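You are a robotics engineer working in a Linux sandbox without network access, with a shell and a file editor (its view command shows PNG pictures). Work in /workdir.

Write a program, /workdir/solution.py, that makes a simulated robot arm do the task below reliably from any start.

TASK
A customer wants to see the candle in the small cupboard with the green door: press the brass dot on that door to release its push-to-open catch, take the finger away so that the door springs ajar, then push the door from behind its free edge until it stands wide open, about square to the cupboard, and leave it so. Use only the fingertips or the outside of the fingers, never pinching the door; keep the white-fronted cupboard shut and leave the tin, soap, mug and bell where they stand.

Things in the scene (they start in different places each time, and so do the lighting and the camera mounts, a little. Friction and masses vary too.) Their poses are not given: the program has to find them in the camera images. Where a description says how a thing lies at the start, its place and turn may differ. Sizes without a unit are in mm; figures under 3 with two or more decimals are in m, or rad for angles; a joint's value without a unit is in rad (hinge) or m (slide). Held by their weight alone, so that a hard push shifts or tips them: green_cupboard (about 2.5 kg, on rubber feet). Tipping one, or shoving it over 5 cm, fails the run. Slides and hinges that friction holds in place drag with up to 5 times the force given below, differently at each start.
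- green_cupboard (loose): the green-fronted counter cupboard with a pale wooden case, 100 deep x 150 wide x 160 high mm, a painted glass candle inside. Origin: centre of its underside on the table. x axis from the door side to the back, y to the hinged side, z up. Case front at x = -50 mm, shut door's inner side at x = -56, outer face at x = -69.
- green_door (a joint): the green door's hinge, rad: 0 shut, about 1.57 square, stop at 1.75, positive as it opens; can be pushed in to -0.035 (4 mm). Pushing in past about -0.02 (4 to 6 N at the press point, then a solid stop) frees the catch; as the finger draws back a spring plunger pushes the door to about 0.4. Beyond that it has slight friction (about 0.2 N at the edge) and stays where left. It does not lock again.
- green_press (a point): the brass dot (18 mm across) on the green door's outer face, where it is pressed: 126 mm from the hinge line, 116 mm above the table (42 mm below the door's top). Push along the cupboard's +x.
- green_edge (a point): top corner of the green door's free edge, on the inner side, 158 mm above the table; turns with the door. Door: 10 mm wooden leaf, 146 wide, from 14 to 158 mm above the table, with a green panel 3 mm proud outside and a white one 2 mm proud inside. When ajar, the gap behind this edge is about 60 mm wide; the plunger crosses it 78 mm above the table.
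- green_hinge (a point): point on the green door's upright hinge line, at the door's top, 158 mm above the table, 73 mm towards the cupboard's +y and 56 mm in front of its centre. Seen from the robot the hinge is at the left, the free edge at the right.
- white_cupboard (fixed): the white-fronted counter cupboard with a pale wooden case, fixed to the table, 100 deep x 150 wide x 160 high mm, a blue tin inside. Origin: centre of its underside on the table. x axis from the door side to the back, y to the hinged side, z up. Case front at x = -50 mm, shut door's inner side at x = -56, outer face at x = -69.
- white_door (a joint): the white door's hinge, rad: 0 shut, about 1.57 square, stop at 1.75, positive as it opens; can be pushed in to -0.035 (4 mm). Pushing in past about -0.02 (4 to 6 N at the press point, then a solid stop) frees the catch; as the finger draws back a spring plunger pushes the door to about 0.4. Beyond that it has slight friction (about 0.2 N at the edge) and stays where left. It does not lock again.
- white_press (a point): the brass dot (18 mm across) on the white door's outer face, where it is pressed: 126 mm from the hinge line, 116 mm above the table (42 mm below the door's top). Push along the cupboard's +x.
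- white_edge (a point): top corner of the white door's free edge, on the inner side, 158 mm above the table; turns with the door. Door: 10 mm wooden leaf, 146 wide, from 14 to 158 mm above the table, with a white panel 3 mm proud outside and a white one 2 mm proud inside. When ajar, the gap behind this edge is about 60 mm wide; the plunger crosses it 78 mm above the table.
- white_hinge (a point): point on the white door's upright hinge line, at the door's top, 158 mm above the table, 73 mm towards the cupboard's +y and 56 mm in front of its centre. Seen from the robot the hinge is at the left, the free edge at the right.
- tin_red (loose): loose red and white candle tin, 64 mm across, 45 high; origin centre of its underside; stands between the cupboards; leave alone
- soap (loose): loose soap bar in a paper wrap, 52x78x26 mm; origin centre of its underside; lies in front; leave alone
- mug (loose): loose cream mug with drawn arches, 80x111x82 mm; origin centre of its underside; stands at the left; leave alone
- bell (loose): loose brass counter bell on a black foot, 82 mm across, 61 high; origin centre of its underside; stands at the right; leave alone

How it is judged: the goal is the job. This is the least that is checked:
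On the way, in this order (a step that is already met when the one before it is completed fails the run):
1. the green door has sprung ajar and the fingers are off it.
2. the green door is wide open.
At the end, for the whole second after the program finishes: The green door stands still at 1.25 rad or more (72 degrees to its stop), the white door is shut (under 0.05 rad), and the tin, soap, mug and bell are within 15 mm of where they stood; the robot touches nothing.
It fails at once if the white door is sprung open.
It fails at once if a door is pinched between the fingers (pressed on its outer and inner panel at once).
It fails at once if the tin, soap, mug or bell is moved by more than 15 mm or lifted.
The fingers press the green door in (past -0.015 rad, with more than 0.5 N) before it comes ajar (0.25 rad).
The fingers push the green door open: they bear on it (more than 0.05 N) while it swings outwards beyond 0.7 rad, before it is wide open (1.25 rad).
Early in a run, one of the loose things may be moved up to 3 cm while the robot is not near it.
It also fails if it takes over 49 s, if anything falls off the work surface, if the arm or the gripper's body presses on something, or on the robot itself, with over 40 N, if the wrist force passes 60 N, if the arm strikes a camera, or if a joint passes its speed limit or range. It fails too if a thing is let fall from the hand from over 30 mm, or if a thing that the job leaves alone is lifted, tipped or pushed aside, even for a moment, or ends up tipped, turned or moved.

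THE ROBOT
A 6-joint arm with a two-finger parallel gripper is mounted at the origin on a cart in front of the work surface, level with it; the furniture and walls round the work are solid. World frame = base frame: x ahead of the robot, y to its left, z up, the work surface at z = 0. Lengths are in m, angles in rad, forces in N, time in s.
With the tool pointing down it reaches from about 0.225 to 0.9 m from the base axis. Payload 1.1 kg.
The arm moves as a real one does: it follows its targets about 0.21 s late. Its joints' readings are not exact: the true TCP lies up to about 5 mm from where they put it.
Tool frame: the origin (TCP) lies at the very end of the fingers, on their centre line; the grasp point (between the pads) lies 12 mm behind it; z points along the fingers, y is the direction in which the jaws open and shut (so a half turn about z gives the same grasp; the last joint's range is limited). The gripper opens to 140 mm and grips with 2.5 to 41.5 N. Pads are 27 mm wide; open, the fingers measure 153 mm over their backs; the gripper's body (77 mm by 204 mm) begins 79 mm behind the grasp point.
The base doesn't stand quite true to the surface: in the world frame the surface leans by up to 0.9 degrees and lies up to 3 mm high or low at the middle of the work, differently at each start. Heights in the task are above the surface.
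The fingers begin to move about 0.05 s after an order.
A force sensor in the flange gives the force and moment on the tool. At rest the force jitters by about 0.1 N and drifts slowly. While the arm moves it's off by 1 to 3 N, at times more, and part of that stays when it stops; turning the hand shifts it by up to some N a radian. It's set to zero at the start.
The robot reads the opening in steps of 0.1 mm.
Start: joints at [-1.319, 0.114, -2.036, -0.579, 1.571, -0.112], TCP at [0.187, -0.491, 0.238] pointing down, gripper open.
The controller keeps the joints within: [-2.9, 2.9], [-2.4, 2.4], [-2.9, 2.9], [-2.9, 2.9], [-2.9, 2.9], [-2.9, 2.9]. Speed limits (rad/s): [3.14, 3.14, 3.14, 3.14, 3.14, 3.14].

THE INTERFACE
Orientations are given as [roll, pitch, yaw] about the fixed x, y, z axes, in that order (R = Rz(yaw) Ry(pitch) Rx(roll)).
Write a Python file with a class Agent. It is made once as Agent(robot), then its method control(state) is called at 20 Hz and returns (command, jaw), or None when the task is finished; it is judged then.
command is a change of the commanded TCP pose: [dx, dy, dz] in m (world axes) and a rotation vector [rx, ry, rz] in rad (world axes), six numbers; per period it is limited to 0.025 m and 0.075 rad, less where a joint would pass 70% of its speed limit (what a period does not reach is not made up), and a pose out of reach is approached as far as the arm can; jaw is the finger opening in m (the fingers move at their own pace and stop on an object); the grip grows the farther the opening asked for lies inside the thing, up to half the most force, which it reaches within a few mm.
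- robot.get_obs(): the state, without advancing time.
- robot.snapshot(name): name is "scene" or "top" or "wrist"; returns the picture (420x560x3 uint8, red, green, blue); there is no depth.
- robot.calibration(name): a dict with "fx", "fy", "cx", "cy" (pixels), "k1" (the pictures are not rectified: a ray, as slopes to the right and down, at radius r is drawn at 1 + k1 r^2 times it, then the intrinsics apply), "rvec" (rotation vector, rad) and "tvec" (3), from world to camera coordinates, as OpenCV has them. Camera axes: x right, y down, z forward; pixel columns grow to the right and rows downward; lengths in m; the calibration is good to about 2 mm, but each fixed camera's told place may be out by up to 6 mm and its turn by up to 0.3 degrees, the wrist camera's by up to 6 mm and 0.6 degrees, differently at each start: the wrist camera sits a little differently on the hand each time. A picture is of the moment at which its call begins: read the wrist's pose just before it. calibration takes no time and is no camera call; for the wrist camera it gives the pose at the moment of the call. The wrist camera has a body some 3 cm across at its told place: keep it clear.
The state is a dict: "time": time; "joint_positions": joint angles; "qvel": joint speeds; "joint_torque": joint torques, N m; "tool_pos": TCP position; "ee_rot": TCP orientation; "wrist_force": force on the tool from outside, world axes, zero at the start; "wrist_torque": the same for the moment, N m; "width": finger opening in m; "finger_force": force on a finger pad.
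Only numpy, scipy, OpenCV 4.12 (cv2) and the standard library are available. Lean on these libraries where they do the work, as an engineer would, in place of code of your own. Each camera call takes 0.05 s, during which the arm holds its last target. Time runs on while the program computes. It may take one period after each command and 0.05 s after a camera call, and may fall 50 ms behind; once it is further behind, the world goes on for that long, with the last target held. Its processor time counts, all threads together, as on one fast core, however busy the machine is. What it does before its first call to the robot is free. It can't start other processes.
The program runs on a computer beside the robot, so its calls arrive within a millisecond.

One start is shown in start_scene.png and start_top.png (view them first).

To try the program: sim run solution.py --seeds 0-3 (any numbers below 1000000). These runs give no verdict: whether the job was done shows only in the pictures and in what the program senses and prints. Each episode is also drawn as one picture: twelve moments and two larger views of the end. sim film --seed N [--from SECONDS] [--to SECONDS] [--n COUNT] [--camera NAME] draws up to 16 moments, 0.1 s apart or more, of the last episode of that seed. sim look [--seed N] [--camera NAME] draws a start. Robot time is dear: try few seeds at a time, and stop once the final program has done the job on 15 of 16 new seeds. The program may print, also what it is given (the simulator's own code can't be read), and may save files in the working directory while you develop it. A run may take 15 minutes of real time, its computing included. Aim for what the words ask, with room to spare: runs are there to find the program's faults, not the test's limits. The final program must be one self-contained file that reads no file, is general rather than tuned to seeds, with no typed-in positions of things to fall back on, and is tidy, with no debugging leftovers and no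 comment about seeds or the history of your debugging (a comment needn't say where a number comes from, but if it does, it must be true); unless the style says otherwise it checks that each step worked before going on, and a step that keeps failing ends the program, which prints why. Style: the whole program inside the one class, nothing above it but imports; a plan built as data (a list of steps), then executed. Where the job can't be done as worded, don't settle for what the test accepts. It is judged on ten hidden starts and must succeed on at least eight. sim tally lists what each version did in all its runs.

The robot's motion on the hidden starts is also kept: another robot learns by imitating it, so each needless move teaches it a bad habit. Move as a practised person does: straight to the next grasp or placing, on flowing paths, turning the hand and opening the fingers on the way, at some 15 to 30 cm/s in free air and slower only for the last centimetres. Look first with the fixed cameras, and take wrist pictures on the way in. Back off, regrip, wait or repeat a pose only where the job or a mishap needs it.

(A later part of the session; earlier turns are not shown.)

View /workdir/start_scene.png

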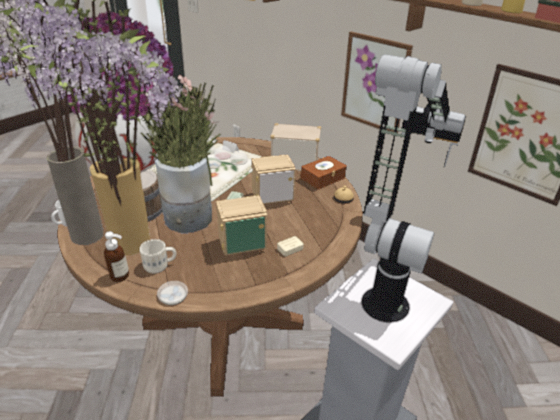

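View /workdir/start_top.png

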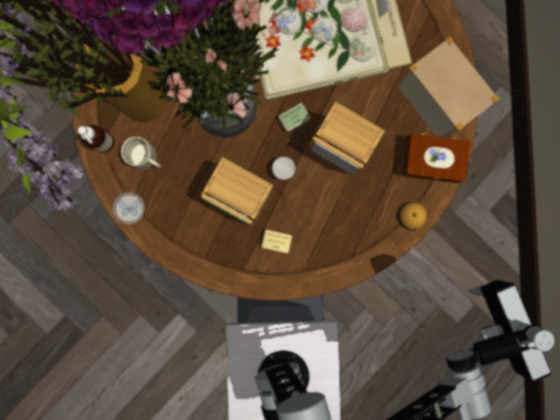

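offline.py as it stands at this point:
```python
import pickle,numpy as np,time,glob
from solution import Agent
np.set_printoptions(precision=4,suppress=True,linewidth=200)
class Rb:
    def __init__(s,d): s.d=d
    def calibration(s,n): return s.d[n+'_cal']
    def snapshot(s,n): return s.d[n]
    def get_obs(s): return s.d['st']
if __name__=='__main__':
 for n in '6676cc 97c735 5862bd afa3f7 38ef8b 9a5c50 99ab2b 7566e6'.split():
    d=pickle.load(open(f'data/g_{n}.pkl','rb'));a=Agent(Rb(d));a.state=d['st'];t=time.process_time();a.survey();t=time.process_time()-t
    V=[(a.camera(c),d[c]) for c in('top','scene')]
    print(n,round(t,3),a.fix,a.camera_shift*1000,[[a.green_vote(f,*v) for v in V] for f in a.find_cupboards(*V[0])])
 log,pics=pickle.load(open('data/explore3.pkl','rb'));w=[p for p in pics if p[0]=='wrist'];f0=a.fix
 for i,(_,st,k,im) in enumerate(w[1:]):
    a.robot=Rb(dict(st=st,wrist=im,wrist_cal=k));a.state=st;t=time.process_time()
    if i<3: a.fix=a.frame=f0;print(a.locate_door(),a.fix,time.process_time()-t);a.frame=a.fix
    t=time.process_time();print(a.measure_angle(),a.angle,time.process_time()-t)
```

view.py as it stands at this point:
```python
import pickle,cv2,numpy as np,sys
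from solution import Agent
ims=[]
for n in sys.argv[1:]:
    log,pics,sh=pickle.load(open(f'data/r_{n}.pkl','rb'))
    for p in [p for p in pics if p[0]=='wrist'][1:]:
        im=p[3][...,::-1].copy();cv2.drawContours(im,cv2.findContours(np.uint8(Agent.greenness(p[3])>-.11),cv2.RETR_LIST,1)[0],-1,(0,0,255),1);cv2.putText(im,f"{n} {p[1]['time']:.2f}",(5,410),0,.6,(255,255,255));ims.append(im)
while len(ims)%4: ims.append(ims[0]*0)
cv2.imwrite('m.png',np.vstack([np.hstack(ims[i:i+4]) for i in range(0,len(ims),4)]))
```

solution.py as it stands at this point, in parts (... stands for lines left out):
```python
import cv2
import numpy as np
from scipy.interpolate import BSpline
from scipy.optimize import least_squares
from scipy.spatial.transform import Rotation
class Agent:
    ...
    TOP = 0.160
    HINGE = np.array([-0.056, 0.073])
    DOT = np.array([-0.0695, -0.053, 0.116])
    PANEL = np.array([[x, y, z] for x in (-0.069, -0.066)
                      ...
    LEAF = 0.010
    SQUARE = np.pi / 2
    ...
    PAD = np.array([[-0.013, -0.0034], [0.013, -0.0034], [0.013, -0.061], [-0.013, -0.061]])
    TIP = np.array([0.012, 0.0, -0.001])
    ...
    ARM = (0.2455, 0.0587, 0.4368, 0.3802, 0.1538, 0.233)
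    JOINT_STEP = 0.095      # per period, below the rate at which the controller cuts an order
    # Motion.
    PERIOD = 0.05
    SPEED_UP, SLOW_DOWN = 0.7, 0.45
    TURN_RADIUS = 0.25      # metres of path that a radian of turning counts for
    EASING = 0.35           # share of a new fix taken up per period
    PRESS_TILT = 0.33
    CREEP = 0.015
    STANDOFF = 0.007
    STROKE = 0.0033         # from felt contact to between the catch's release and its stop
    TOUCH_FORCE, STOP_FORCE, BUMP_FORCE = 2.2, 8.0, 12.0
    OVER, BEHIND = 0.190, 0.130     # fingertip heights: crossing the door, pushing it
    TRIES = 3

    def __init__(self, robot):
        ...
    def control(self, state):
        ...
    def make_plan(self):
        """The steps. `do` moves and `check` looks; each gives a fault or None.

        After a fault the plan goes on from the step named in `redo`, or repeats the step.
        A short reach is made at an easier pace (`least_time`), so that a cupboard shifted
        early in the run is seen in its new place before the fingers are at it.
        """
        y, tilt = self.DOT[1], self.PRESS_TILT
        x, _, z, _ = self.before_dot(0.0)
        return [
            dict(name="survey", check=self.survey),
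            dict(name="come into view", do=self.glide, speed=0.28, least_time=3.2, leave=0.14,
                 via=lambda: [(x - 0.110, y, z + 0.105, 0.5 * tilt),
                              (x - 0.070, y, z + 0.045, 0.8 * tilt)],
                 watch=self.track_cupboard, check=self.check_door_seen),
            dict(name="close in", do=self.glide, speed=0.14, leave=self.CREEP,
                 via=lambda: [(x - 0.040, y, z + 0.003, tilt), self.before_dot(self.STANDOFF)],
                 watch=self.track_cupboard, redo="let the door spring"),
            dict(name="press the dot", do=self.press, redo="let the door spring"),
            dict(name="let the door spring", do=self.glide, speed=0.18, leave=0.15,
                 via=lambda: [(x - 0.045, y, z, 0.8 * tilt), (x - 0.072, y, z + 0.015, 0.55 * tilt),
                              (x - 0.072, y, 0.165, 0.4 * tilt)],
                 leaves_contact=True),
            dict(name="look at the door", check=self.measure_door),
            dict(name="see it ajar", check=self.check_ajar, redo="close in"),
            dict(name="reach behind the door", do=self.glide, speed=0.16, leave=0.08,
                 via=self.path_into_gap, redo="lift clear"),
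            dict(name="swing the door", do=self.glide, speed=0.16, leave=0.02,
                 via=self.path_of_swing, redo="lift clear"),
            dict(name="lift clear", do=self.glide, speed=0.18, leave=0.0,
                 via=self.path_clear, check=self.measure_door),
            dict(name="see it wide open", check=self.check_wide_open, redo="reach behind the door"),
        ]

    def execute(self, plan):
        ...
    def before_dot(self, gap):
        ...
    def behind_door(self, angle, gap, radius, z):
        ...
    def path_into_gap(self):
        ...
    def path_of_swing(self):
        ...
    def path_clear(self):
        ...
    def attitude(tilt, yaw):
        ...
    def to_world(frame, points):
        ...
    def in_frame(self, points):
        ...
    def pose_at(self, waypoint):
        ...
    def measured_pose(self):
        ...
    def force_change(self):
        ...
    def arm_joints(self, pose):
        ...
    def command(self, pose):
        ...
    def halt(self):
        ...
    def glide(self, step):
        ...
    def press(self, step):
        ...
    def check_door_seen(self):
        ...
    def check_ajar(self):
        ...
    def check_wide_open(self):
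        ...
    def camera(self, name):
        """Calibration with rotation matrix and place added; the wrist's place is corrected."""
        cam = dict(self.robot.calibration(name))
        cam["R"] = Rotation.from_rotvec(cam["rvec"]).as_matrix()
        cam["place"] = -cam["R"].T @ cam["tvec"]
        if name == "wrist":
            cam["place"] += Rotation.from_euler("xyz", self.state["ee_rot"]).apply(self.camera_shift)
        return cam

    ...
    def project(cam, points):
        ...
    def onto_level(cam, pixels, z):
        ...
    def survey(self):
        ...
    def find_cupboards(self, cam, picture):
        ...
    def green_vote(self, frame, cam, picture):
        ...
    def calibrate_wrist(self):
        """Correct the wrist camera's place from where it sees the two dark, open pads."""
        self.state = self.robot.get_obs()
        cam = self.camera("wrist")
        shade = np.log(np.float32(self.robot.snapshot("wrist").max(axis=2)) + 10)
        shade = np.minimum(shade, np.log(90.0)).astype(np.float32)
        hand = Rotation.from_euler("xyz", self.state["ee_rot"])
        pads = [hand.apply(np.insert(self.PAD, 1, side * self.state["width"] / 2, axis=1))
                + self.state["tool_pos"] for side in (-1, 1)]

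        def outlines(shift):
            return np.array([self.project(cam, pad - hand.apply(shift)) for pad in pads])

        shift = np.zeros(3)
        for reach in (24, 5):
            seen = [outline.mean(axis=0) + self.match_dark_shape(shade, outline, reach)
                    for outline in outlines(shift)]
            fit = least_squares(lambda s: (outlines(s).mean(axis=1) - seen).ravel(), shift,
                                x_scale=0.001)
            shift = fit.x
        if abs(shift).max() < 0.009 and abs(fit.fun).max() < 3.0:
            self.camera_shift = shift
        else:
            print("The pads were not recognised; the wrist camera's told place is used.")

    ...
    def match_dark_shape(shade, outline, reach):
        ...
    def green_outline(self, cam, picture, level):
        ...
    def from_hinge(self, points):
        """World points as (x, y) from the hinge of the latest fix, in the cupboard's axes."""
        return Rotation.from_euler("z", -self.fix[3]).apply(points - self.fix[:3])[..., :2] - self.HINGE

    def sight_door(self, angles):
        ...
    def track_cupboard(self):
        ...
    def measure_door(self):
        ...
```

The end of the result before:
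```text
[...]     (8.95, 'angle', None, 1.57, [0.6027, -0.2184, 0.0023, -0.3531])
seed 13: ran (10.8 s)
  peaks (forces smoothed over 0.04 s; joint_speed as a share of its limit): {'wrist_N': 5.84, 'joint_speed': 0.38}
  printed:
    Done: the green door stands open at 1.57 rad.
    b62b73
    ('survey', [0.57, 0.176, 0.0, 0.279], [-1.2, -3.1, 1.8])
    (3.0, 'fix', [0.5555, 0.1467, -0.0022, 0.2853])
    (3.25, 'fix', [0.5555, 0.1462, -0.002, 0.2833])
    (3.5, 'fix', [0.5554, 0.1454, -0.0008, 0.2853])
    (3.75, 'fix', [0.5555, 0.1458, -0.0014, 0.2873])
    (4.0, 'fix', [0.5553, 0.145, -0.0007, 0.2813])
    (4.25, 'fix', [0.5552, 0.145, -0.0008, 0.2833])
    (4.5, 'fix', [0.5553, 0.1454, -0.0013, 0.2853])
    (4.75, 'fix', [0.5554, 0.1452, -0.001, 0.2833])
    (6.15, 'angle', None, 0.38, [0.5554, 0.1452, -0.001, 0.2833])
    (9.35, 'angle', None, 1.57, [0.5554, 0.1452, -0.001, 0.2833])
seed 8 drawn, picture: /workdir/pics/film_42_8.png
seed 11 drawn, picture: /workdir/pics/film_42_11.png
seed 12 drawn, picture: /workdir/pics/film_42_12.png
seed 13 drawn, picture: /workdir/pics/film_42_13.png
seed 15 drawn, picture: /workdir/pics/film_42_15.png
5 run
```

```bash
cd /workdir; cat > stats.py <<'E'
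import pickle,numpy as np,sys,cv2
from solution import Agent
from scipy.spatial.transform import Rotation as R
np.set_printoptions(precision=1,suppress=True,linewidth=200)
plots=[];tops=[]
for n in sys.argv[1:]:
    log,pics,sh=pickle.load(open(f'data/r_{n}.pkl','rb'));a=Agent(None);a.frame=log[-1]['frame']
    t=np.array([l['time'] for l in log]);P=a.in_frame(np.array([l['tool_pos'] for l in log]));F=R.from_euler('z',-a.frame[3]).apply([l['wrist_force'] for l in log]);leg=np.array([l['leg'] for l in log])
    pr=np.where(leg=='press the dot')[0];w=np.arange(pr[0],pr[-1]+6);d=(P[w]-a.before_dot(0)[:3])*1000;f=np.median(F[pr[2:-6],0])-F[w,0];c=np.argmax(f>2.2)
    rb=np.where((leg=='reach behind the door')|(leg=='swing the door'))[0];dv=[i for i in rb[10:] if P[i,2]<.161][0]
    a.camera_shift=sh;nm,st,k,im=[p for p in pics if p[0]=='wrist'][-2]
    from offline import Rb
    a.fix=a.frame;a.robot=Rb(dict(st=st,wrist=im,wrist_cal=k));a.state=st;th=a.sight_door(np.arange(-.1,1.9,.01))[0]
    x,y=P[dv,:2]-a.HINGE;cd=x*np.cos(th)-y*np.sin(th)-.0135*np.cos(th)-.007*np.sin(th)-.002;cc=-.05-P[dv,0]-.0135
    fr=np.abs(F[rb]-np.median(F[rb],0)).max(0)
    print(n,'contact',d[c],'deepest %.1f Fmax %.1f'%(d[:,0].max(),f.max()),'th %.2f clear door %.1f case %.1f'%(th,cd*1e3,cc*1e3),'swingF',fr,'q3 %.2f'%min(l['joint_positions'][2] for l in log),'T %.1f'%t[-1])
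    v=np.linalg.norm(np.diff(P,axis=0),axis=1)/np.diff(t);im=np.full((130,1000,3),255,np.uint8)
    cv2.polylines(im,[np.int32(np.c_[t[1:]*100,125-v*400])],False,(0,0,0));cv2.line(im,(0,65),(999,65),(200,200,200));cv2.putText(im,n,(900,20),0,.5,0);plots.append(im)
    T=[p[3][60:320,70:490,::-1] for p in pics if p[0]=='top'];tops.append(np.dstack([T[0][...,1],T[-1][...,1],T[-1][...,1]]))
cv2.imwrite('v.png',np.vstack(plots))
while len(tops)%4:tops.append(tops[0]*0)
cv2.imwrite('t.png',np.vstack([np.hstack(tops[i:i+4]) for i in range(0,len(tops),4)]))
E
python3 stats.py 5bb790 09648b b759c7 19182d b62b73 85d16b 5854e9 14eaec; sim film --seed 13 --from 4.5 --to 9.3 --n 16 --camera wrist
```

View /workdir/v.png

View /workdir/t.png

View /workdir/pics/part_5_13.png

```text
5bb790 contact [ 1.1199 -0.6377  0.5982] deepest 4.9 Fmax 6.2 th 0.32 clear door 7.9 case 10.6 swingF [3.2564 1.3815 1.741 ] q3 -2.69 T 9.4
09648b contact [ 1.2276 -1.0353  0.885 ] deepest 4.8 Fmax 5.5 th 0.31 clear door 6.3 case 11.0 swingF [2.544  1.888  2.1455] q3 -2.58 T 9.6
b759c7 contact [ 1.3266 -0.7271  0.5576] deepest 5.1 Fmax 5.5 th 0.33 clear door 8.3 case 11.6 swingF [2.3499 1.9369 2.1135] q3 -2.64 T 9.4
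19182d contact [ 2.0576 -0.6822  0.5901] deepest 6.1 Fmax 5.1 th 0.38 clear door 12.3 case 14.7 swingF [1.8279 1.7234 1.5256] q3 -2.41 T 8.9
b62b73 contact [ 1.5473 -0.8198  0.5461] deepest 5.2 Fmax 5.4 th 0.38 clear door 12.4 case 14.6 swingF [1.8082 1.5941 1.6349] q3 -2.57 T 9.3
85d16b contact [ 0.6699 -0.4136  0.8235] deepest 4.4 Fmax 6.1 th 0.29 clear door 5.7 case 7.5 swingF [2.0758 2.2803 2.1178] q3 -2.61 T 9.2
5854e9 contact [ 1.275  -0.9261  0.9918] deepest 4.8 Fmax 5.0 th 0.36 clear door 10.1 case 12.8 swingF [2.4041 1.2841 1.5007] q3 -2.50 T 9.3
14eaec contact [ 1.5688 -0.6586  0.801 ] deepest 5.4 Fmax 5.6 th 0.33 clear door 6.5 case 12.2 swingF [2.7483 1.246  2.2259] q3 -2.35 T 8.9
picture: /workdir/pics/part_5_13.png
```

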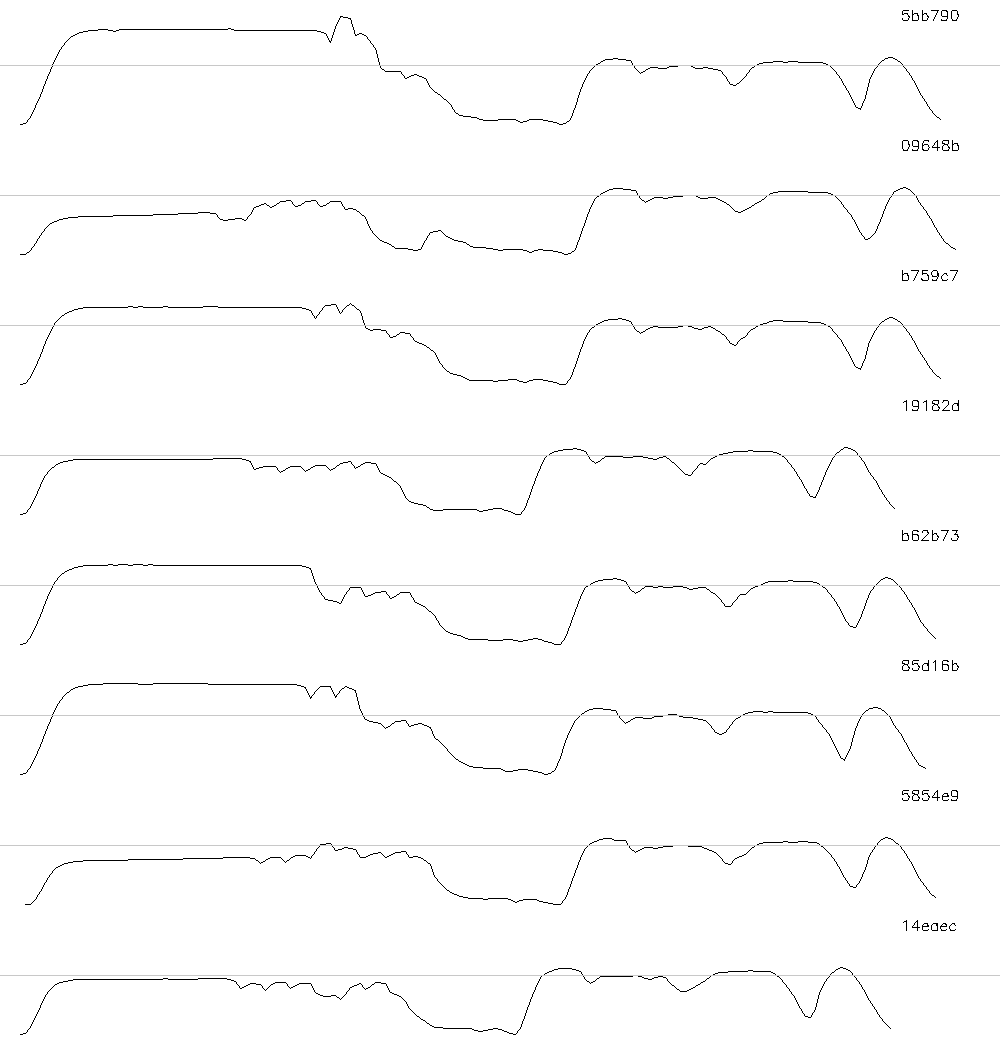

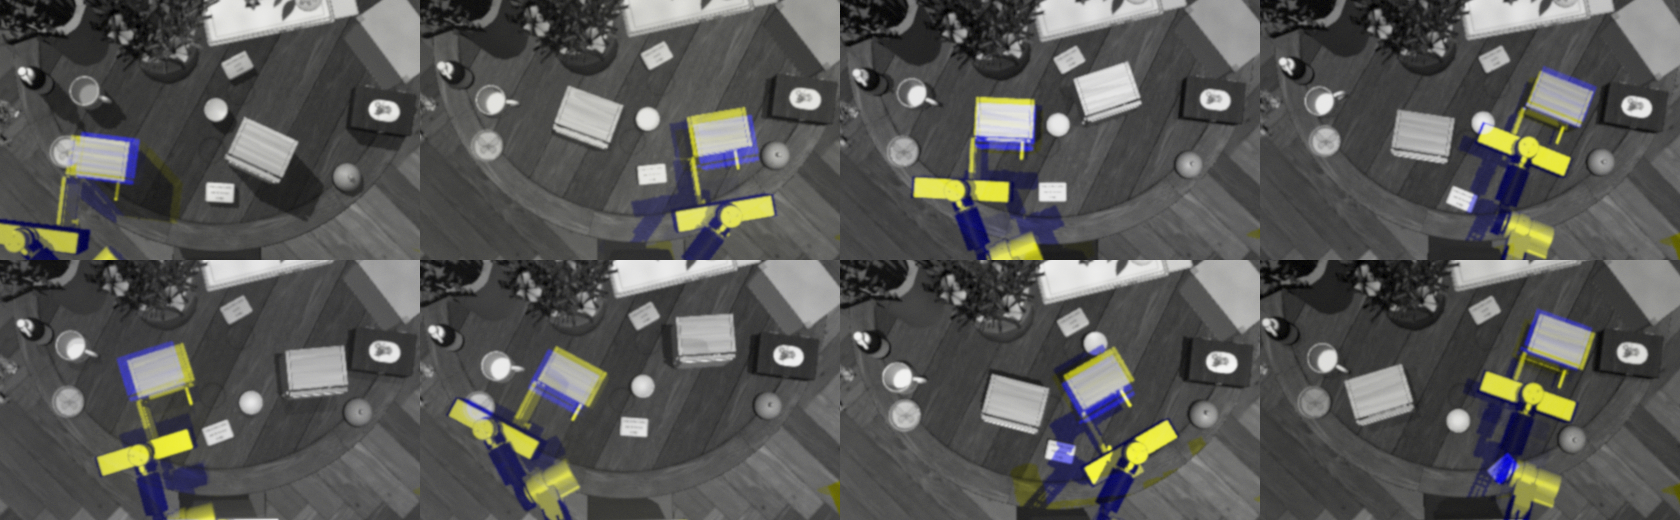

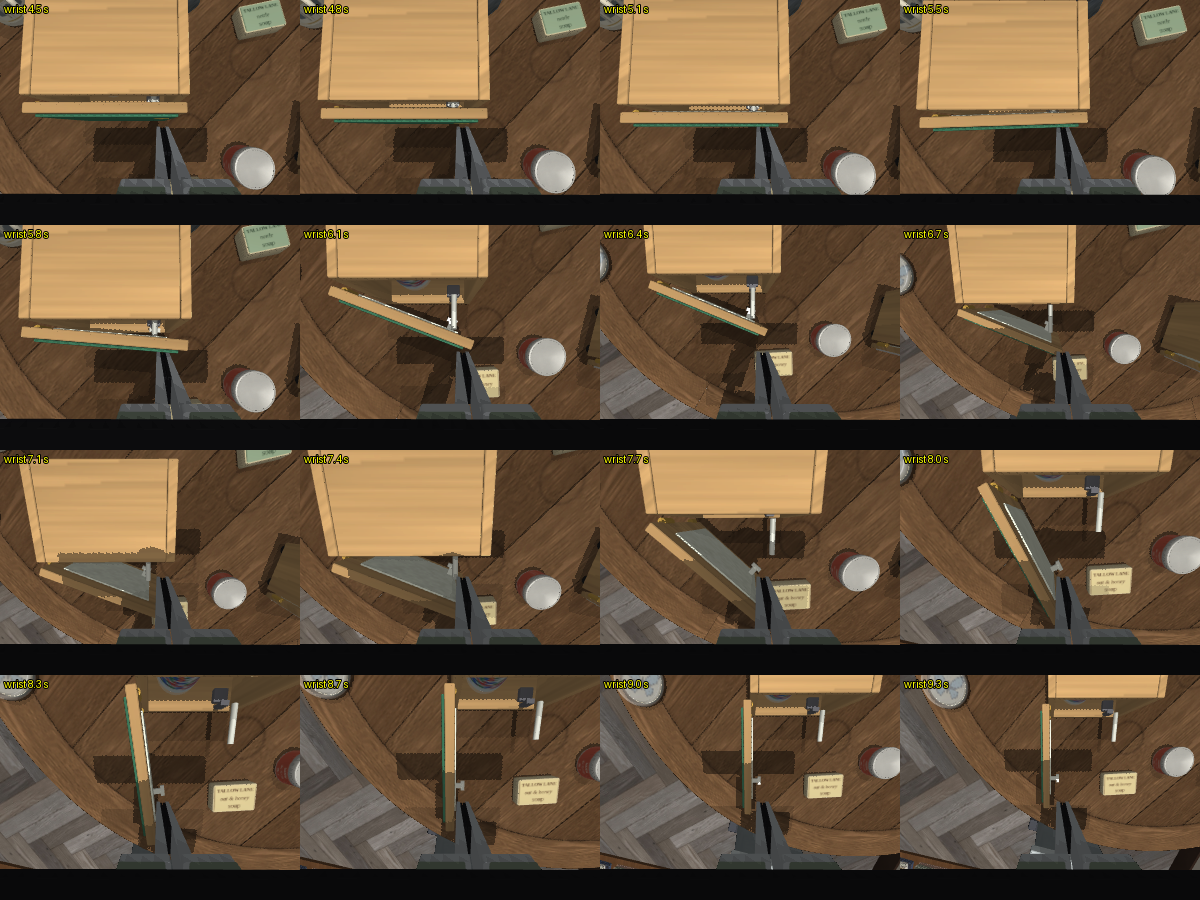

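```bash
cd /workdir; sed -i 's/STANDOFF = 0.007/STANDOFF = 0.006/' solution.py; python3 mkdbg.py; cat dbg.py > inj.py; cat >> inj.py <<'E'
Dbg=Agent
class Agent(Dbg):
    def __init__(s,r):
        super().__init__(r); s.stroke=0.0002; s.n=0
    def press(s,step):
        r=yield from super().press(step); s.stroke=s.STROKE; return r
    def path_of_swing(s):
        p=super().path_of_swing()
        return p[:4] if s.angle<.6 else p
E
sim run inj.py --seeds 9 | grep -v "'fix'"; sed -n 1,290p solution.py; awk 'length>100{print FILENAME": "FNR}' solution.py
```

```text
seed 9: ran (16.8 s)
  peaks (forces smoothed over 0.04 s; joint_speed as a share of its limit): {'wrist_N': 5.48, 'joint_speed': 0.19}
  printed:
    see it ajar: the door has not sprung ajar (-0.00 rad)
    see it wide open: the door stands at only 0.99 rad
    Done: the green door stands open at 1.58 rad.
    4c9633
    ('survey', [0.618, -0.196, 0.0, 0.419], [-1.4, -2.4, 1.2])
    (2.95, 'MISS', [0.618, -0.196, 0.0, 0.4189])
    (5.7, 'angle', None, -0.0, [0.6261, -0.1945, -0.0025, 0.4509])
    (8.95, 'angle', None, 0.38, [0.6257, -0.1941, -0.0026, 0.4549])
    (11.9, 'angle', None, 0.99, [0.6257, -0.1941, -0.0026, 0.4549])
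    (15.35, 'angle', None, 1.58, [0.6257, -0.1941, -0.0026, 0.4549])
seed 9 drawn, picture: /workdir/pics/film_43_9.png
1 run
import cv2
import numpy as np
from scipy.interpolate import BSpline
from scipy.optimize import least_squares
from scipy.spatial.transform import Rotation


class Agent:
    """Opens the green push-to-open cupboard with the gripper kept shut.

    A hand pose is (x, y, z, tilt, yaw); tilt swings the fingertips forward from
    straight down. A cupboard frame is (x, y, z, yaw). Waypoints are
    (x, y, z, tilt) in the green cupboard's frame, with the hand facing it.
    """

    # The cupboard, in its own frame.
    TOP = 0.160
    HINGE = np.array([-0.056, 0.073])
    DOT = np.array([-0.0695, -0.053, 0.116])
    PANEL = np.array([[x, y, z] for x in (-0.069, -0.066)
                      for y in (-0.066, 0.066) for z in (0.022, 0.150)])
    LEAF = 0.010
    SQUARE = np.pi / 2

    # The hand: outline (x, z) of a pad and the leading edge of the shut fingertips.
    PAD = np.array([[-0.013, -0.0034], [0.013, -0.0034], [0.013, -0.061], [-0.013, -0.061]])
    TIP = np.array([0.012, 0.0, -0.001])

    # The arm: shoulder height, sideways offset, upper arm, forearm, wrist offset, hand.
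    ARM = (0.2455, 0.0587, 0.4368, 0.3802, 0.1538, 0.233)
    JOINT_STEP = 0.095      # per period, below the rate at which the controller cuts an order

    # Motion.
    PERIOD = 0.05
    SPEED_UP, SLOW_DOWN = 0.7, 0.45
    TURN_RADIUS = 0.25      # metres of path that a radian of turning counts for
    EASING = 0.35           # share of a new fix taken up per period
    PRESS_TILT = 0.33
    CREEP = 0.015
    STANDOFF = 0.006
    STROKE = 0.0033         # from felt contact to between the catch's release and its stop
    TOUCH_FORCE, STOP_FORCE, BUMP_FORCE = 2.2, 8.0, 12.0
    OVER, BEHIND = 0.190, 0.130     # fingertip heights: crossing the door, pushing it
    TRIES = 3

    def __init__(self, robot):
        self.robot = robot
        self.state = None
        self.target = None          # the commanded hand pose
        self.speed = 0.0
        self.command_time = 0.0
        self.forces = []
        self.camera_shift = np.zeros(3)     # wrist camera: true minus told place, tool frame
        self.fix = None             # latest measured frame of the green cupboard
        self.frame = None           # the frame steered by, which eases towards the fix
        self.door_seen = False
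        self.next_look = 0.0
        self.angle = 0.0            # last measured door angle
        self.leg_start = None       # the target when the present glide began
        self.stroke = self.STROKE
        self.commands = self.execute(self.make_plan())

    def control(self, state):
        self.state = state
        self.forces.append(np.asarray(state["wrist_force"]))
        return next(self.commands, None)

    # ------------------------------------------------------------------ plan

    def make_plan(self):
        """The steps. `do` moves and `check` looks; each gives a fault or None.

        After a fault the plan goes on from the step named in `redo`, or repeats the step.
        A short reach is made at an easier pace (`least_time`), so that a cupboard shifted
        early in the run is seen in its new place before the fingers are at it.
        """
        y, tilt = self.DOT[1], self.PRESS_TILT
        x, _, z, _ = self.before_dot(0.0)
        return [
            dict(name="survey", check=self.survey),
            dict(name="come into view", do=self.glide, speed=0.28, least_time=3.2, leave=0.14,
                 via=lambda: [(x - 0.110, y, z + 0.105, 0.5 * tilt),
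                              (x - 0.070, y, z + 0.045, 0.8 * tilt)],
                 watch=self.track_cupboard, check=self.check_door_seen),
            dict(name="close in", do=self.glide, speed=0.14, leave=self.CREEP,
                 via=lambda: [(x - 0.040, y, z + 0.003, tilt), self.before_dot(self.STANDOFF)],
                 watch=self.track_cupboard, redo="let the door spring"),
            dict(name="press the dot", do=self.press, redo="let the door spring"),
            dict(name="let the door spring", do=self.glide, speed=0.18, leave=0.15,
                 via=lambda: [(x - 0.045, y, z, 0.8 * tilt), (x - 0.072, y, z + 0.015, 0.55 * tilt),
                              (x - 0.072, y, 0.165, 0.4 * tilt)],
                 leaves_contact=True),
            dict(name="look at the door", check=self.measure_door),
            dict(name="see it ajar", check=self.check_ajar, redo="close in"),
            dict(name="reach behind the door", do=self.glide, speed=0.16, leave=0.08,
                 via=self.path_into_gap, redo="lift clear"),
            dict(name="swing the door", do=self.glide, speed=0.16, leave=0.02,
                 via=self.path_of_swing, redo="lift clear"),
            dict(name="lift clear", do=self.glide, speed=0.18, leave=0.0,
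                 via=self.path_clear, check=self.measure_door),
            dict(name="see it wide open", check=self.check_wide_open, redo="reach behind the door"),
        ]

    def execute(self, plan):
        names = [step["name"] for step in plan]
        faults = dict.fromkeys(names, 0)
        self.target = self.measured_pose()
        index = 0
        while index < len(plan):
            step = plan[index]
            fault = (yield from step["do"](step)) if "do" in step else None
            if not fault and "check" in step:
                fault = step["check"]()
            if not fault:
                index += 1
                continue
            faults[step["name"]] += 1
            print(f"{step['name']}: {fault}")
            yield from self.halt()
            if faults[step["name"]] >= self.TRIES:
                print(f"Giving up: '{step['name']}' failed {self.TRIES} times.")
                return
            index = names.index(step.get("redo", step["name"]))
        print(f"Done: the green door stands open at {self.angle:.2f} rad.")

    def before_dot(self, gap):
        """Waypoint that holds the fingertips' leading edge `gap` in front of the dot."""
        tip = self.attitude(self.PRESS_TILT, 0.0).apply(self.TIP)
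        return np.append(self.DOT - tip - [gap, 0.0, 0.0], self.PRESS_TILT)

    def behind_door(self, angle, gap, radius, z):
        """Waypoint `gap` behind the inner side of the door at `angle`, `radius` from the hinge."""
        c, s = np.cos(angle), np.sin(angle)
        x, y = self.HINGE + gap * np.array([c, -s]) - radius * np.array([s, c])
        return x, y, z, 0.0

    def path_into_gap(self):
        """Over the door's top and down into the middle of the gap behind its free edge."""
        gap = min(0.0045 + 0.068 * np.tan(min(self.angle, 1.0)), 0.032)
        x, y, _ = self.in_frame(self.leg_start[:3])
        return [(x, y, self.OVER + 0.005, 0.7 * self.leg_start[3]),
                self.behind_door(self.angle, gap, 0.132, self.OVER + 0.008),
                self.behind_door(self.angle, gap, 0.132, self.OVER - 0.020),
                self.behind_door(self.angle, gap, 0.132, self.BEHIND + 0.004)]

    def path_of_swing(self):
        """Round the hinge, the outside of the fingers bearing on the door's inner side."""
        end = self.SQUARE + 0.03    # the arm trails its target and turns off a little short
        return [self.behind_door(a, 0.013 * np.cos(a) + 0.009 * np.sin(a), 0.124, self.BEHIND)
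                for a in np.linspace(min(self.angle, end), end, 7)]

    def path_clear(self):
        """Off the door and up, to where the wrist camera looks down on it."""
        x, y, z = self.in_frame(self.leg_start[:3])
        return [(x, y - 0.006, z + 0.015, 0.0), (x, y - 0.006, self.OVER + 0.010, 0.0),
                self.behind_door(self.SQUARE, 0.015, 0.124, self.OVER + 0.030)]

    # ---------------------------------------------------------------- motion

    @staticmethod
    def attitude(tilt, yaw):
        return Rotation.from_euler("xyz", [np.pi, -tilt, yaw])

    @staticmethod
    def to_world(frame, points):
        return Rotation.from_euler("z", frame[3]).apply(points) + frame[:3]

    def in_frame(self, points):
        """World points in the cupboard's frame."""
        return Rotation.from_euler("z", -self.frame[3]).apply(points - self.frame[:3])

    def pose_at(self, waypoint):
        return np.r_[self.to_world(self.frame, waypoint[:3]), waypoint[3], self.frame[3]]

    def measured_pose(self):
        _, pitch, yaw = self.state["ee_rot"]
        return np.r_[self.state["tool_pos"], -pitch, yaw]

    def force_change(self):
        """The wrist force against its recent level, which removes the sensor's drift."""
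        return self.forces[-1] - np.median(self.forces[-9:-2] or self.forces, axis=0)

    def arm_joints(self, pose):
        """Base, shoulder, elbow and first wrist angle for a hand pose."""
        height, aside, upper, fore, offset, hand = self.ARM
        pointing = self.attitude(*pose[3:]).apply([0.0, 0.0, 1.0])
        wrist = pose[:3] - hand * pointing
        base = np.arctan2(wrist[1], wrist[0]) - np.arcsin(aside / np.hypot(*wrist[:2]))
        radial = np.array([np.cos(base), np.sin(base), 0.0])
        lean = np.arctan2(pointing @ radial, -pointing[2])
        out, up = wrist @ radial - offset * np.cos(lean), wrist[2] - height - offset * np.sin(lean)
        fold = np.arccos(np.clip((out ** 2 + up ** 2 - upper ** 2 - fore ** 2) / (2 * upper * fore), -1, 1))
        shoulder = np.arctan2(out, up) - np.arctan2(fore * np.sin(fold), upper + fore * np.cos(fold))
        return np.array([base, shoulder, -fold, np.pi / 2 - lean - shoulder - fold])

    def command(self, pose):
        """The order that takes the target towards `pose` within one period's limits."""
        change = pose - self.target
        excess = max(1.0, np.linalg.norm(change[:3]) / 0.024, np.linalg.norm(change[3:]) / 0.072,
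                     abs(self.arm_joints(pose) - self.arm_joints(self.target)).max() / self.JOINT_STEP)
        old, self.target = self.target, self.target + change / excess
        turn = self.attitude(*self.target[3:]) * self.attitude(*old[3:]).inv()
        self.command_time = self.robot.get_obs()["time"]
        return np.r_[self.target[:3] - old[:3], turn.as_rotvec()], 0.0

    def halt(self):
        """Come to rest, giving way to any load, and take the measured pose as the target."""
        self.speed = 0.0
        loaded = np.linalg.norm(self.force_change()) > 2 * self.TOUCH_FORCE
        stop = self.measured_pose() if loaded else self.target
        for _ in range(10):
            yield self.command(stop)
        self.target = self.measured_pose()

    def glide(self, step):
        """Follow a spline over the step's waypoints, which move with the cupboard's frame."""
        self.leg_start = self.target
        count = len(step["via"]()) + 1
        degree = min(3, count - 1)
        knots = np.r_[[0.0] * degree, np.linspace(0, 1, count - degree + 1), [1.0] * degree]
        grid = np.linspace(0, 1, 120)
        basis = BSpline(knots, np.eye(count), degree)
        scale = np.r_[1.0, 1.0, 1.0, self.TURN_RADIUS, self.TURN_RADIUS]
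        progress = 0.0
        while progress < 1.0:
            if "leaves_contact" not in step and np.linalg.norm(self.force_change()) > self.BUMP_FORCE:
                return "the hand bumped into something"
            if "watch" in step:
                step["watch"]()
            self.frame = self.frame + self.EASING * (self.fix - self.frame)
            poses = np.array([self.leg_start] + [self.pose_at(w) for w in step["via"]()])
            pieces = np.diff(basis(grid) @ poses, axis=0) * scale
            lengths = np.maximum(np.linalg.norm(pieces[:, :3], axis=1),
                                 np.linalg.norm(pieces[:, 3:], axis=1))
            along = np.r_[0.0, np.cumsum(lengths + 1e-9)]
            done = np.interp(progress, grid, along)
            # A picture costs a period; part of it is made up so that the hand keeps its pace.
            elapsed = np.clip(self.robot.get_obs()["time"] - self.command_time,
                              self.PERIOD, 1.6 * self.PERIOD)
            left = max(along[-1] - done - 0.5 * self.speed * elapsed, 0.0)
            braking = np.sqrt(max(step["leave"], 0.01) ** 2 + 2 * self.SLOW_DOWN * left)
            cruise = step["speed"]
            if "least_time" in step:
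                cruise = np.clip(along[-1] / step["least_time"], step["leave"], cruise)
            self.speed = min(cruise, self.speed + self.SPEED_UP * elapsed, braking)
            progress = np.interp(done + self.speed * elapsed, along, grid)
            yield self.command(basis(progress) @ poses)
            if along[-1] - done - self.speed * elapsed < 0.7 * step["leave"] * self.PERIOD:
                break       # too little is left for a period at pace: the next step takes over
        if step["leave"] == 0.0:
            for _ in range(4):
                yield self.command(self.target)
        return None

    def press(self, step):
        """Creep on to the dot until it is felt, then push in by the catch's stroke."""
        axis = Rotation.from_euler("z", self.frame[3]).apply([1.0, 0.0, 0.0])
        on_dot = self.before_dot(0.0)[:3]
        self.speed = 0.0
        gap = self.STANDOFF
        while True:
            miss = self.in_frame(self.state["tool_pos"]) - on_dot
            push = -self.force_change() @ axis
            if push > self.STOP_FORCE or (push > self.TOUCH_FORCE and miss[0] > -self.STANDOFF):
                break
            if gap < -0.012:
                return "no door was felt at the dot"
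            gap -= self.CREEP * self.PERIOD
            if abs(miss[0]) > 0.0035:   # no pictures while contact is due: the force needs watching
                self.track_cupboard()
            if np.linalg.norm(self.fix[:2] - self.frame[:2]) > 0.004:
                gap = self.STANDOFF
            self.frame = self.frame + self.EASING * (self.fix - self.frame)
            yield self.command(self.pose_at(self.before_dot(gap)))
        if np.hypot(miss[1], miss[2]) > 0.006 or push > self.STOP_FORCE:
            return "the fingertips did not land gently on the dot"
        unloaded = self.forces[-1] @ axis + push
        bottom = miss[0] + self.stroke
        for _ in range(14):
            depth = self.in_frame(self.state["tool_pos"])[0] - on_dot[0]
            if depth > bottom - 0.0002 or unloaded - self.forces[-1] @ axis > self.STOP_FORCE:
                break
            # The arm gives about a millimetre under the catch's spring.
            gap = max(gap - self.CREEP * self.PERIOD, -bottom - 0.001)
            yield self.command(self.pose_at(self.before_dot(gap)))
        self.stroke += 0.0007       # should the catch have held, the next press goes deeper
        return None

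    # ---------------------------------------------------------------- checks

solution.py: 192
solution.py: 193
solution.py: 200
solution.py: 226
solution.py: 312
solution.py: 440
```

```bash
cd /workdir; python3 - <<'E'
s=open('solution.py').read()
def rep(a,b):
    global s
    assert s.count(a)==1,a
    s=s.replace(a,b)
rep('''        fold = np.arccos(np.clip((out ** 2 + up ** 2 - upper ** 2 - fore ** 2) / (2 * upper * fore), -1, 1))
        shoulder = np.arctan2(out, up) - np.arctan2(fore * np.sin(fold), upper + fore * np.cos(fold))
''','''        cosine = np.clip((out ** 2 + up ** 2 - upper ** 2 - fore ** 2) / (2 * upper * fore), -1, 1)
        fold = np.arccos(cosine)
        shoulder = np.arctan2(out, up) - np.arctan2(fore * np.sin(fold), upper + fore * cosine)
''')
rep('''        excess = max(1.0, np.linalg.norm(change[:3]) / 0.024, np.linalg.norm(change[3:]) / 0.072,
                     abs(self.arm_joints(pose) - self.arm_joints(self.target)).max() / self.JOINT_STEP)
''','''        joint_change = self.arm_joints(pose) - self.arm_joints(self.target)
        excess = max(1.0, np.linalg.norm(change[:3]) / 0.024, np.linalg.norm(change[3:]) / 0.072,
                     abs(joint_change).max() / self.JOINT_STEP)
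''')
rep('''            if "leaves_contact" not in step and np.linalg.norm(self.force_change()) > self.BUMP_FORCE:
''','''            bumped = np.linalg.norm(self.force_change()) > self.BUMP_FORCE
            if bumped and not step.get("leaves_contact"):
''')
rep('''via=self.path_clear, check=self.measure_door),''','''via=self.path_clear, leaves_contact=True, check=self.measure_door),''')
rep('''        After a fault the plan goes on from the step named in `redo`, or repeats the step.
''','''        A glide runs over the waypoints `via` at `speed` and hands over at the speed `leave`.
        After a fault the plan goes on from the step named in `redo`, or repeats the step.
''')
rep('''            cam["place"] += Rotation.from_euler("xyz", self.state["ee_rot"]).apply(self.camera_shift)
''','''            hand = Rotation.from_euler("xyz", self.state["ee_rot"])
            cam["place"] += hand.apply(self.camera_shift)
''')
rep('''        return Rotation.from_euler("z", -self.fix[3]).apply(points - self.fix[:3])[..., :2] - self.HINGE
''','''        local = Rotation.from_euler("z", -self.fix[3]).apply(points - self.fix[:3])
        return local[..., :2] - self.HINGE
''')
open('solution.py','w').write(s)
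E
sed -n '292,$p' solution.py; sim run solution.py --seeds 1000-1007 | grep -v printed
```

```text

    # ---------------------------------------------------------------- checks

    def check_door_seen(self):
        return None if self.door_seen else "the wrist camera finds no shut green door"

    def check_ajar(self):
        if self.angle < 0.2:
            return f"the door has not sprung ajar ({self.angle:.2f} rad)"
        return None

    def check_wide_open(self):
        if self.angle < self.SQUARE - 0.17:
            return f"the door stands at only {self.angle:.2f} rad"
        return None

    # ---------------------------------------------------------------- vision

    def camera(self, name):
        """Calibration with rotation matrix and place added; the wrist's place is corrected."""
        cam = dict(self.robot.calibration(name))
        cam["R"] = Rotation.from_rotvec(cam["rvec"]).as_matrix()
        cam["place"] = -cam["R"].T @ cam["tvec"]
        if name == "wrist":
            hand = Rotation.from_euler("xyz", self.state["ee_rot"])
            cam["place"] += hand.apply(self.camera_shift)
        return cam

    @staticmethod
    def project(cam, points):
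        local = (points - cam["place"]) @ cam["R"].T
        slopes = local[..., :2] / local[..., 2:]
        slopes = slopes * (1 + cam["k1"] * np.sum(slopes ** 2, axis=-1, keepdims=True))
        return slopes * [cam["fx"], cam["fy"]] + [cam["cx"], cam["cy"]]

    @staticmethod
    def onto_level(cam, pixels, z):
        """Where the pixels' rays meet the level plane at height z."""
        matrix = np.array([[cam["fx"], 0, cam["cx"]], [0, cam["fy"], cam["cy"]], [0, 0, 1.0]])
        slopes = cv2.undistortPoints(np.float64(pixels)[:, None], matrix,
                                     np.array([cam["k1"], 0, 0, 0]))[:, 0]
        rays = np.c_[slopes, np.ones(len(slopes))] @ cam["R"]
        return cam["place"] + rays * (z - cam["place"][2]) / rays[:, 2:]

    def survey(self):
        """Find both cupboards from above and take the one whose front is green."""
        views = [(self.camera(name), self.robot.snapshot(name)) for name in ("top", "scene")]
        frames = self.find_cupboards(*views[0])
        if len(frames) < 2:
            return "the top camera does not show two cupboards"
        votes = [sum(self.green_vote(frame, *view) for view in views) for frame in frames]
        self.fix = self.frame = frames[int(np.argmax(votes))]
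        if self.state["width"] > 0.1:
            self.calibrate_wrist()
        return None

    def find_cupboards(self, cam, picture):
        """Frames of the two best matches of a pale wooden top in the rectified top view."""
        cell = 0.004
        xs, ys = np.arange(0.25, 0.85, cell), np.arange(-0.5, 0.5, cell)
        plane = np.stack(np.meshgrid(xs, ys, [self.TOP], indexing="ij"), axis=-1)[:, :, 0]
        flat = np.float32(cv2.remap(picture, np.float32(self.project(cam, plane)), None,
                                    cv2.INTER_LINEAR))
        wood = np.maximum(np.minimum(flat[..., 0], 1.2 * flat[..., 1]) - 0.6 * flat[..., 2], 0)
        u, v = np.mgrid[-28:29, -28:29] * cell
        yaws = np.radians(np.arange(-64, 65, 4))
        scores = []
        for yaw in yaws:
            x, y = u * np.cos(yaw) + v * np.sin(yaw), v * np.cos(yaw) - u * np.sin(yaw)
            beyond = np.maximum(abs(x + 0.008) - 0.058, abs(y) - 0.075)
            inside = np.clip(0.5 - beyond / cell, 0, 1)
            around = (1 - inside) * (beyond < 0.012)
            kernel = np.float32(inside / inside.sum() - around / around.sum())
            scores.append(cv2.filter2D(wood, -1, kernel))
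        scores = np.array(scores)
        least = max(0.5 * scores.max(), 25.0)
        frames = []
        while len(frames) < 2 and scores.max() > least:
            k, i, j = np.unravel_index(scores.argmax(), scores.shape)
            frames.append(np.array([xs[i], ys[j], 0.0, yaws[k]]))
            scores[:, np.linalg.norm(plane - plane[i, j], axis=-1) < 0.12] = 0
        return frames

    def green_vote(self, frame, cam, picture):
        """Green pixels less grey or white ones where this cupboard's front panel is drawn."""
        corners = self.project(cam, self.to_world(frame, self.PANEL))
        area = np.zeros(picture.shape[:2], np.uint8)
        cv2.fillConvexPoly(area, cv2.convexHull(np.int32(np.round(corners))), 1)
        r, g, b = np.float32(picture[area > 0]).T
        green = g - r > 0.1 * g + 2
        grey = (abs(g - r) < 0.07 * g) & (b > 0.85 * g)
        return int(green.sum()) - int(grey.sum())

    def calibrate_wrist(self):
        """Correct the wrist camera's place from where it sees the two dark, open pads."""
        self.state = self.robot.get_obs()
        cam = self.camera("wrist")
        shade = np.log(np.float32(self.robot.snapshot("wrist").max(axis=2)) + 10)
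        shade = np.minimum(shade, np.log(90.0)).astype(np.float32)
        hand = Rotation.from_euler("xyz", self.state["ee_rot"])
        pads = [hand.apply(np.insert(self.PAD, 1, side * self.state["width"] / 2, axis=1))
                + self.state["tool_pos"] for side in (-1, 1)]

        def outlines(shift):
            return np.array([self.project(cam, pad - hand.apply(shift)) for pad in pads])

        shift = np.zeros(3)
        for reach in (24, 5):
            seen = [outline.mean(axis=0) + self.match_dark_shape(shade, outline, reach)
                    for outline in outlines(shift)]
            fit = least_squares(lambda s: (outlines(s).mean(axis=1) - seen).ravel(), shift,
                                x_scale=0.001)
            shift = fit.x
        if abs(shift).max() < 0.009 and abs(fit.fun).max() < 3.0:
            self.camera_shift = shift
        else:
            print("The pads were not recognised; the wrist camera's told place is used.")

    @staticmethod
    def match_dark_shape(shade, outline, reach):
        """Pixel offset at which the outline best encloses something darker than its surround."""
        low = np.int32(outline.min(axis=0)) - 6
        size = np.int32(outline.max(axis=0)) + 7 - low
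        shape = np.zeros(size[::-1], np.uint8)
        cv2.fillConvexPoly(shape, np.int32(np.round((outline - low) * 16)), 1, shift=4)
        brush = np.ones((7, 7), np.uint8)
        outer, inner = cv2.dilate(shape, brush) - shape, shape - cv2.erode(shape, brush)
        kernel = np.float32(outer / outer.sum() - inner / inner.sum())
        (x0, y0), (x1, y1) = low - reach, low + size + reach
        score = cv2.matchTemplate(shade[y0:y1, x0:x1], kernel, cv2.TM_CCORR)
        return np.array(cv2.minMaxLoc(score)[3]) - reach

    def green_outline(self, cam, picture, level):
        """Outline of the long green patches near the hinge, laid on to a level plane.

        Gives the points, from the hinge in the cupboard's axes, and which of them lie
        on the picture's border.
        """
        r, g, b = cv2.split(np.float32(cv2.GaussianBlur(picture, (3, 3), 0.6)))
        mask = np.uint8((g > 35) & (r < 0.86 * g) & (b < 0.89 * g))
        mask = cv2.morphologyEx(mask, cv2.MORPH_CLOSE, np.ones((5, 5), np.uint8))
        kept = [np.empty((0, 4))]
        for contour in cv2.findContours(mask, cv2.RETR_EXTERNAL, cv2.CHAIN_APPROX_NONE)[0]:
            if len(contour) > 100:
                points = self.from_hinge(self.onto_level(cam, contour[:, 0], level))
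                x, y = points.mean(axis=0)
                if np.ptp(points, axis=0).max() > 0.05 and x < 0.03 and np.hypot(x, y) < 0.14:
                    kept.append(np.c_[points, contour[:, 0]])
        points, pixels = np.hsplit(np.vstack(kept), 2)
        return points, np.any((pixels < 2) | (pixels > np.array(mask.shape[::-1]) - 3), axis=1)

    def from_hinge(self, points):
        """World points as (x, y) from the hinge of the latest fix, in the cupboard's axes."""
        local = Rotation.from_euler("z", -self.fix[3]).apply(points - self.fix[:3])
        return local[..., :2] - self.HINGE

    def sight_door(self, angles):
        """The door in a wrist picture: its angle and its hinge's offset from the fix, or None.

        What is measured is the green panel's top edge, which stays clearly green when a
        sheen washes out the face. Laid on to the level of that edge, the rest of the panel
        falls on its outer side, so the edge is the long inner side of the green outline.
        """
        cam = self.camera("wrist")
        level = self.fix[2] + self.PANEL[:, 2].max()
        points, at_border = self.green_outline(cam, self.robot.snapshot("wrist"), level)
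        if not len(points):
            return None
        depths = points @ [np.cos(angles), -np.sin(angles)]
        sunk = np.percentile(depths, 99, axis=0) - depths
        best = np.argmax(np.maximum(1 - abs(sunk) / 0.0015, 0).sum(axis=0))
        angle = angles[best]
        inwards = np.array([np.cos(angle), -np.sin(angle)])
        outwards = np.array([inwards[1], -inwards[0]])
        on_edge = abs(sunk[:, best]) < 0.0015
        along, cut = points[on_edge] @ outwards, at_border[on_edge]
        length, full = np.ptp(along) if len(along) else 0.0, np.ptp(self.PANEL[:, 1])
        if not 0.6 * full < length < 1.1 * full or cut[along > along.max() - 0.005].any():
            return None
        # The edge's apparent length gives its height, and so the scale about the camera.
        whole = not cut.any() and length > 0.92 * full
        scale = full / length if whole else 1.0
        below = self.from_hinge(cam["place"])
        end = np.median(depths[on_edge, best]) * inwards + along.max() * outwards
        end = below + scale * (end - below)
        offset = end + self.LEAF * inwards - (self.HINGE[1] + full / 2) * outwards
        return float(angle), np.r_[offset, (1 - scale) * (cam["place"][2] - level)]

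    def track_cupboard(self):
        """Update the fix from the shut door, if a picture is due and the door is in view."""
        cam = self.camera("wrist")
        dot = self.to_world(self.fix, self.DOT)
        u, v = self.project(cam, dot)
        if not (self.state["time"] >= self.next_look and 130 < u < 480 and 45 < v < 300
                and np.linalg.norm(dot - cam["place"]) < 0.42):
            return
        self.next_look = self.state["time"] + 0.22
        sight = self.sight_door(np.arange(-0.15, 0.15, 0.004))
        if sight and np.linalg.norm(sight[1]) < 0.06:
            angle, offset = sight
            hinge = np.r_[self.HINGE, 0.0]
            turned = np.r_[self.to_world(self.fix, hinge + offset), self.fix[3] - angle]
            self.fix, self.door_seen = np.r_[self.to_world(turned, -hinge), turned[3]], True

    def measure_door(self):
        """Measure the door's angle, and follow the hinge if the cupboard has moved."""
        sight = self.sight_door(np.arange(-0.1, 1.9, 0.01))
        if not sight:
            return "the wrist camera does not see the door"
        self.angle, (x, y, _) = sight
        if np.hypot(x, y) > 0.007:
            self.fix = self.frame = np.r_[self.to_world(self.fix, [x, y, 0.0]), self.fix[3]]
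        return None
seed 1000: ran (10.5 s)
  peaks (forces smoothed over 0.04 s; joint_speed as a share of its limit): {'wrist_N': 6.71, 'joint_speed': 0.28}
    Done: the green door stands open at 1.57 rad.
seed 1001: ran (10.6 s)
  peaks (forces smoothed over 0.04 s; joint_speed as a share of its limit): {'wrist_N': 6.38, 'joint_speed': 0.36}
    Done: the green door stands open at 1.57 rad.
seed 1002: ran (10.45 s)
  peaks (forces smoothed over 0.04 s; joint_speed as a share of its limit): {'wrist_N': 6.31, 'joint_speed': 0.31}
    Done: the green door stands open at 1.58 rad.
seed 1003: ran (10.75 s)
  peaks (forces smoothed over 0.04 s; joint_speed as a share of its limit): {'wrist_N': 7.21, 'joint_speed': 0.46}
    Done: the green door stands open at 1.57 rad.
seed 1004: ran (10.7 s)
  peaks (forces smoothed over 0.04 s; joint_speed as a share of its limit): {'wrist_N': 6.3, 'joint_speed': 0.41}
    Done: the green door stands open at 1.56 rad.
seed 1005: ran (10.8 s)
  peaks (forces smoothed over 0.04 s; joint_speed as a share of its limit): {'wrist_N': 7.03, 'joint_speed': 0.36}
    Done: the green door stands open at 1.57 rad.
seed 1006: ran (10.7 s)
  peaks (forces smoothed over 0.04 s; joint_speed as a share of its limit): {'wrist_N': 6.79, 'joint_speed': 0.43}
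    Done: the green door stands open at 1.56 rad.
seed 1007: ran (10.3 s)
  peaks (forces smoothed over 0.04 s; joint_speed as a share of its limit): {'wrist_N': 6.21, 'joint_speed': 0.35}
    Done: the green door stands open at 1.57 rad.
seed 1000 drawn, picture: /workdir/pics/film_51_1000.png
seed 1001 drawn, picture: /workdir/pics/film_51_1001.png
seed 1002 drawn, picture: /workdir/pics/film_51_1002.png
seed 1003 drawn, picture: /workdir/pics/film_51_1003.png
seed 1004 drawn, picture: /workdir/pics/film_51_1004.png
seed 1005 drawn, picture: /workdir/pics/film_51_1005.png
seed 1006 drawn, picture: /workdir/pics/film_51_1006.png
seed 1007 drawn, picture: /workdir/pics/film_51_1007.png
8 run
```

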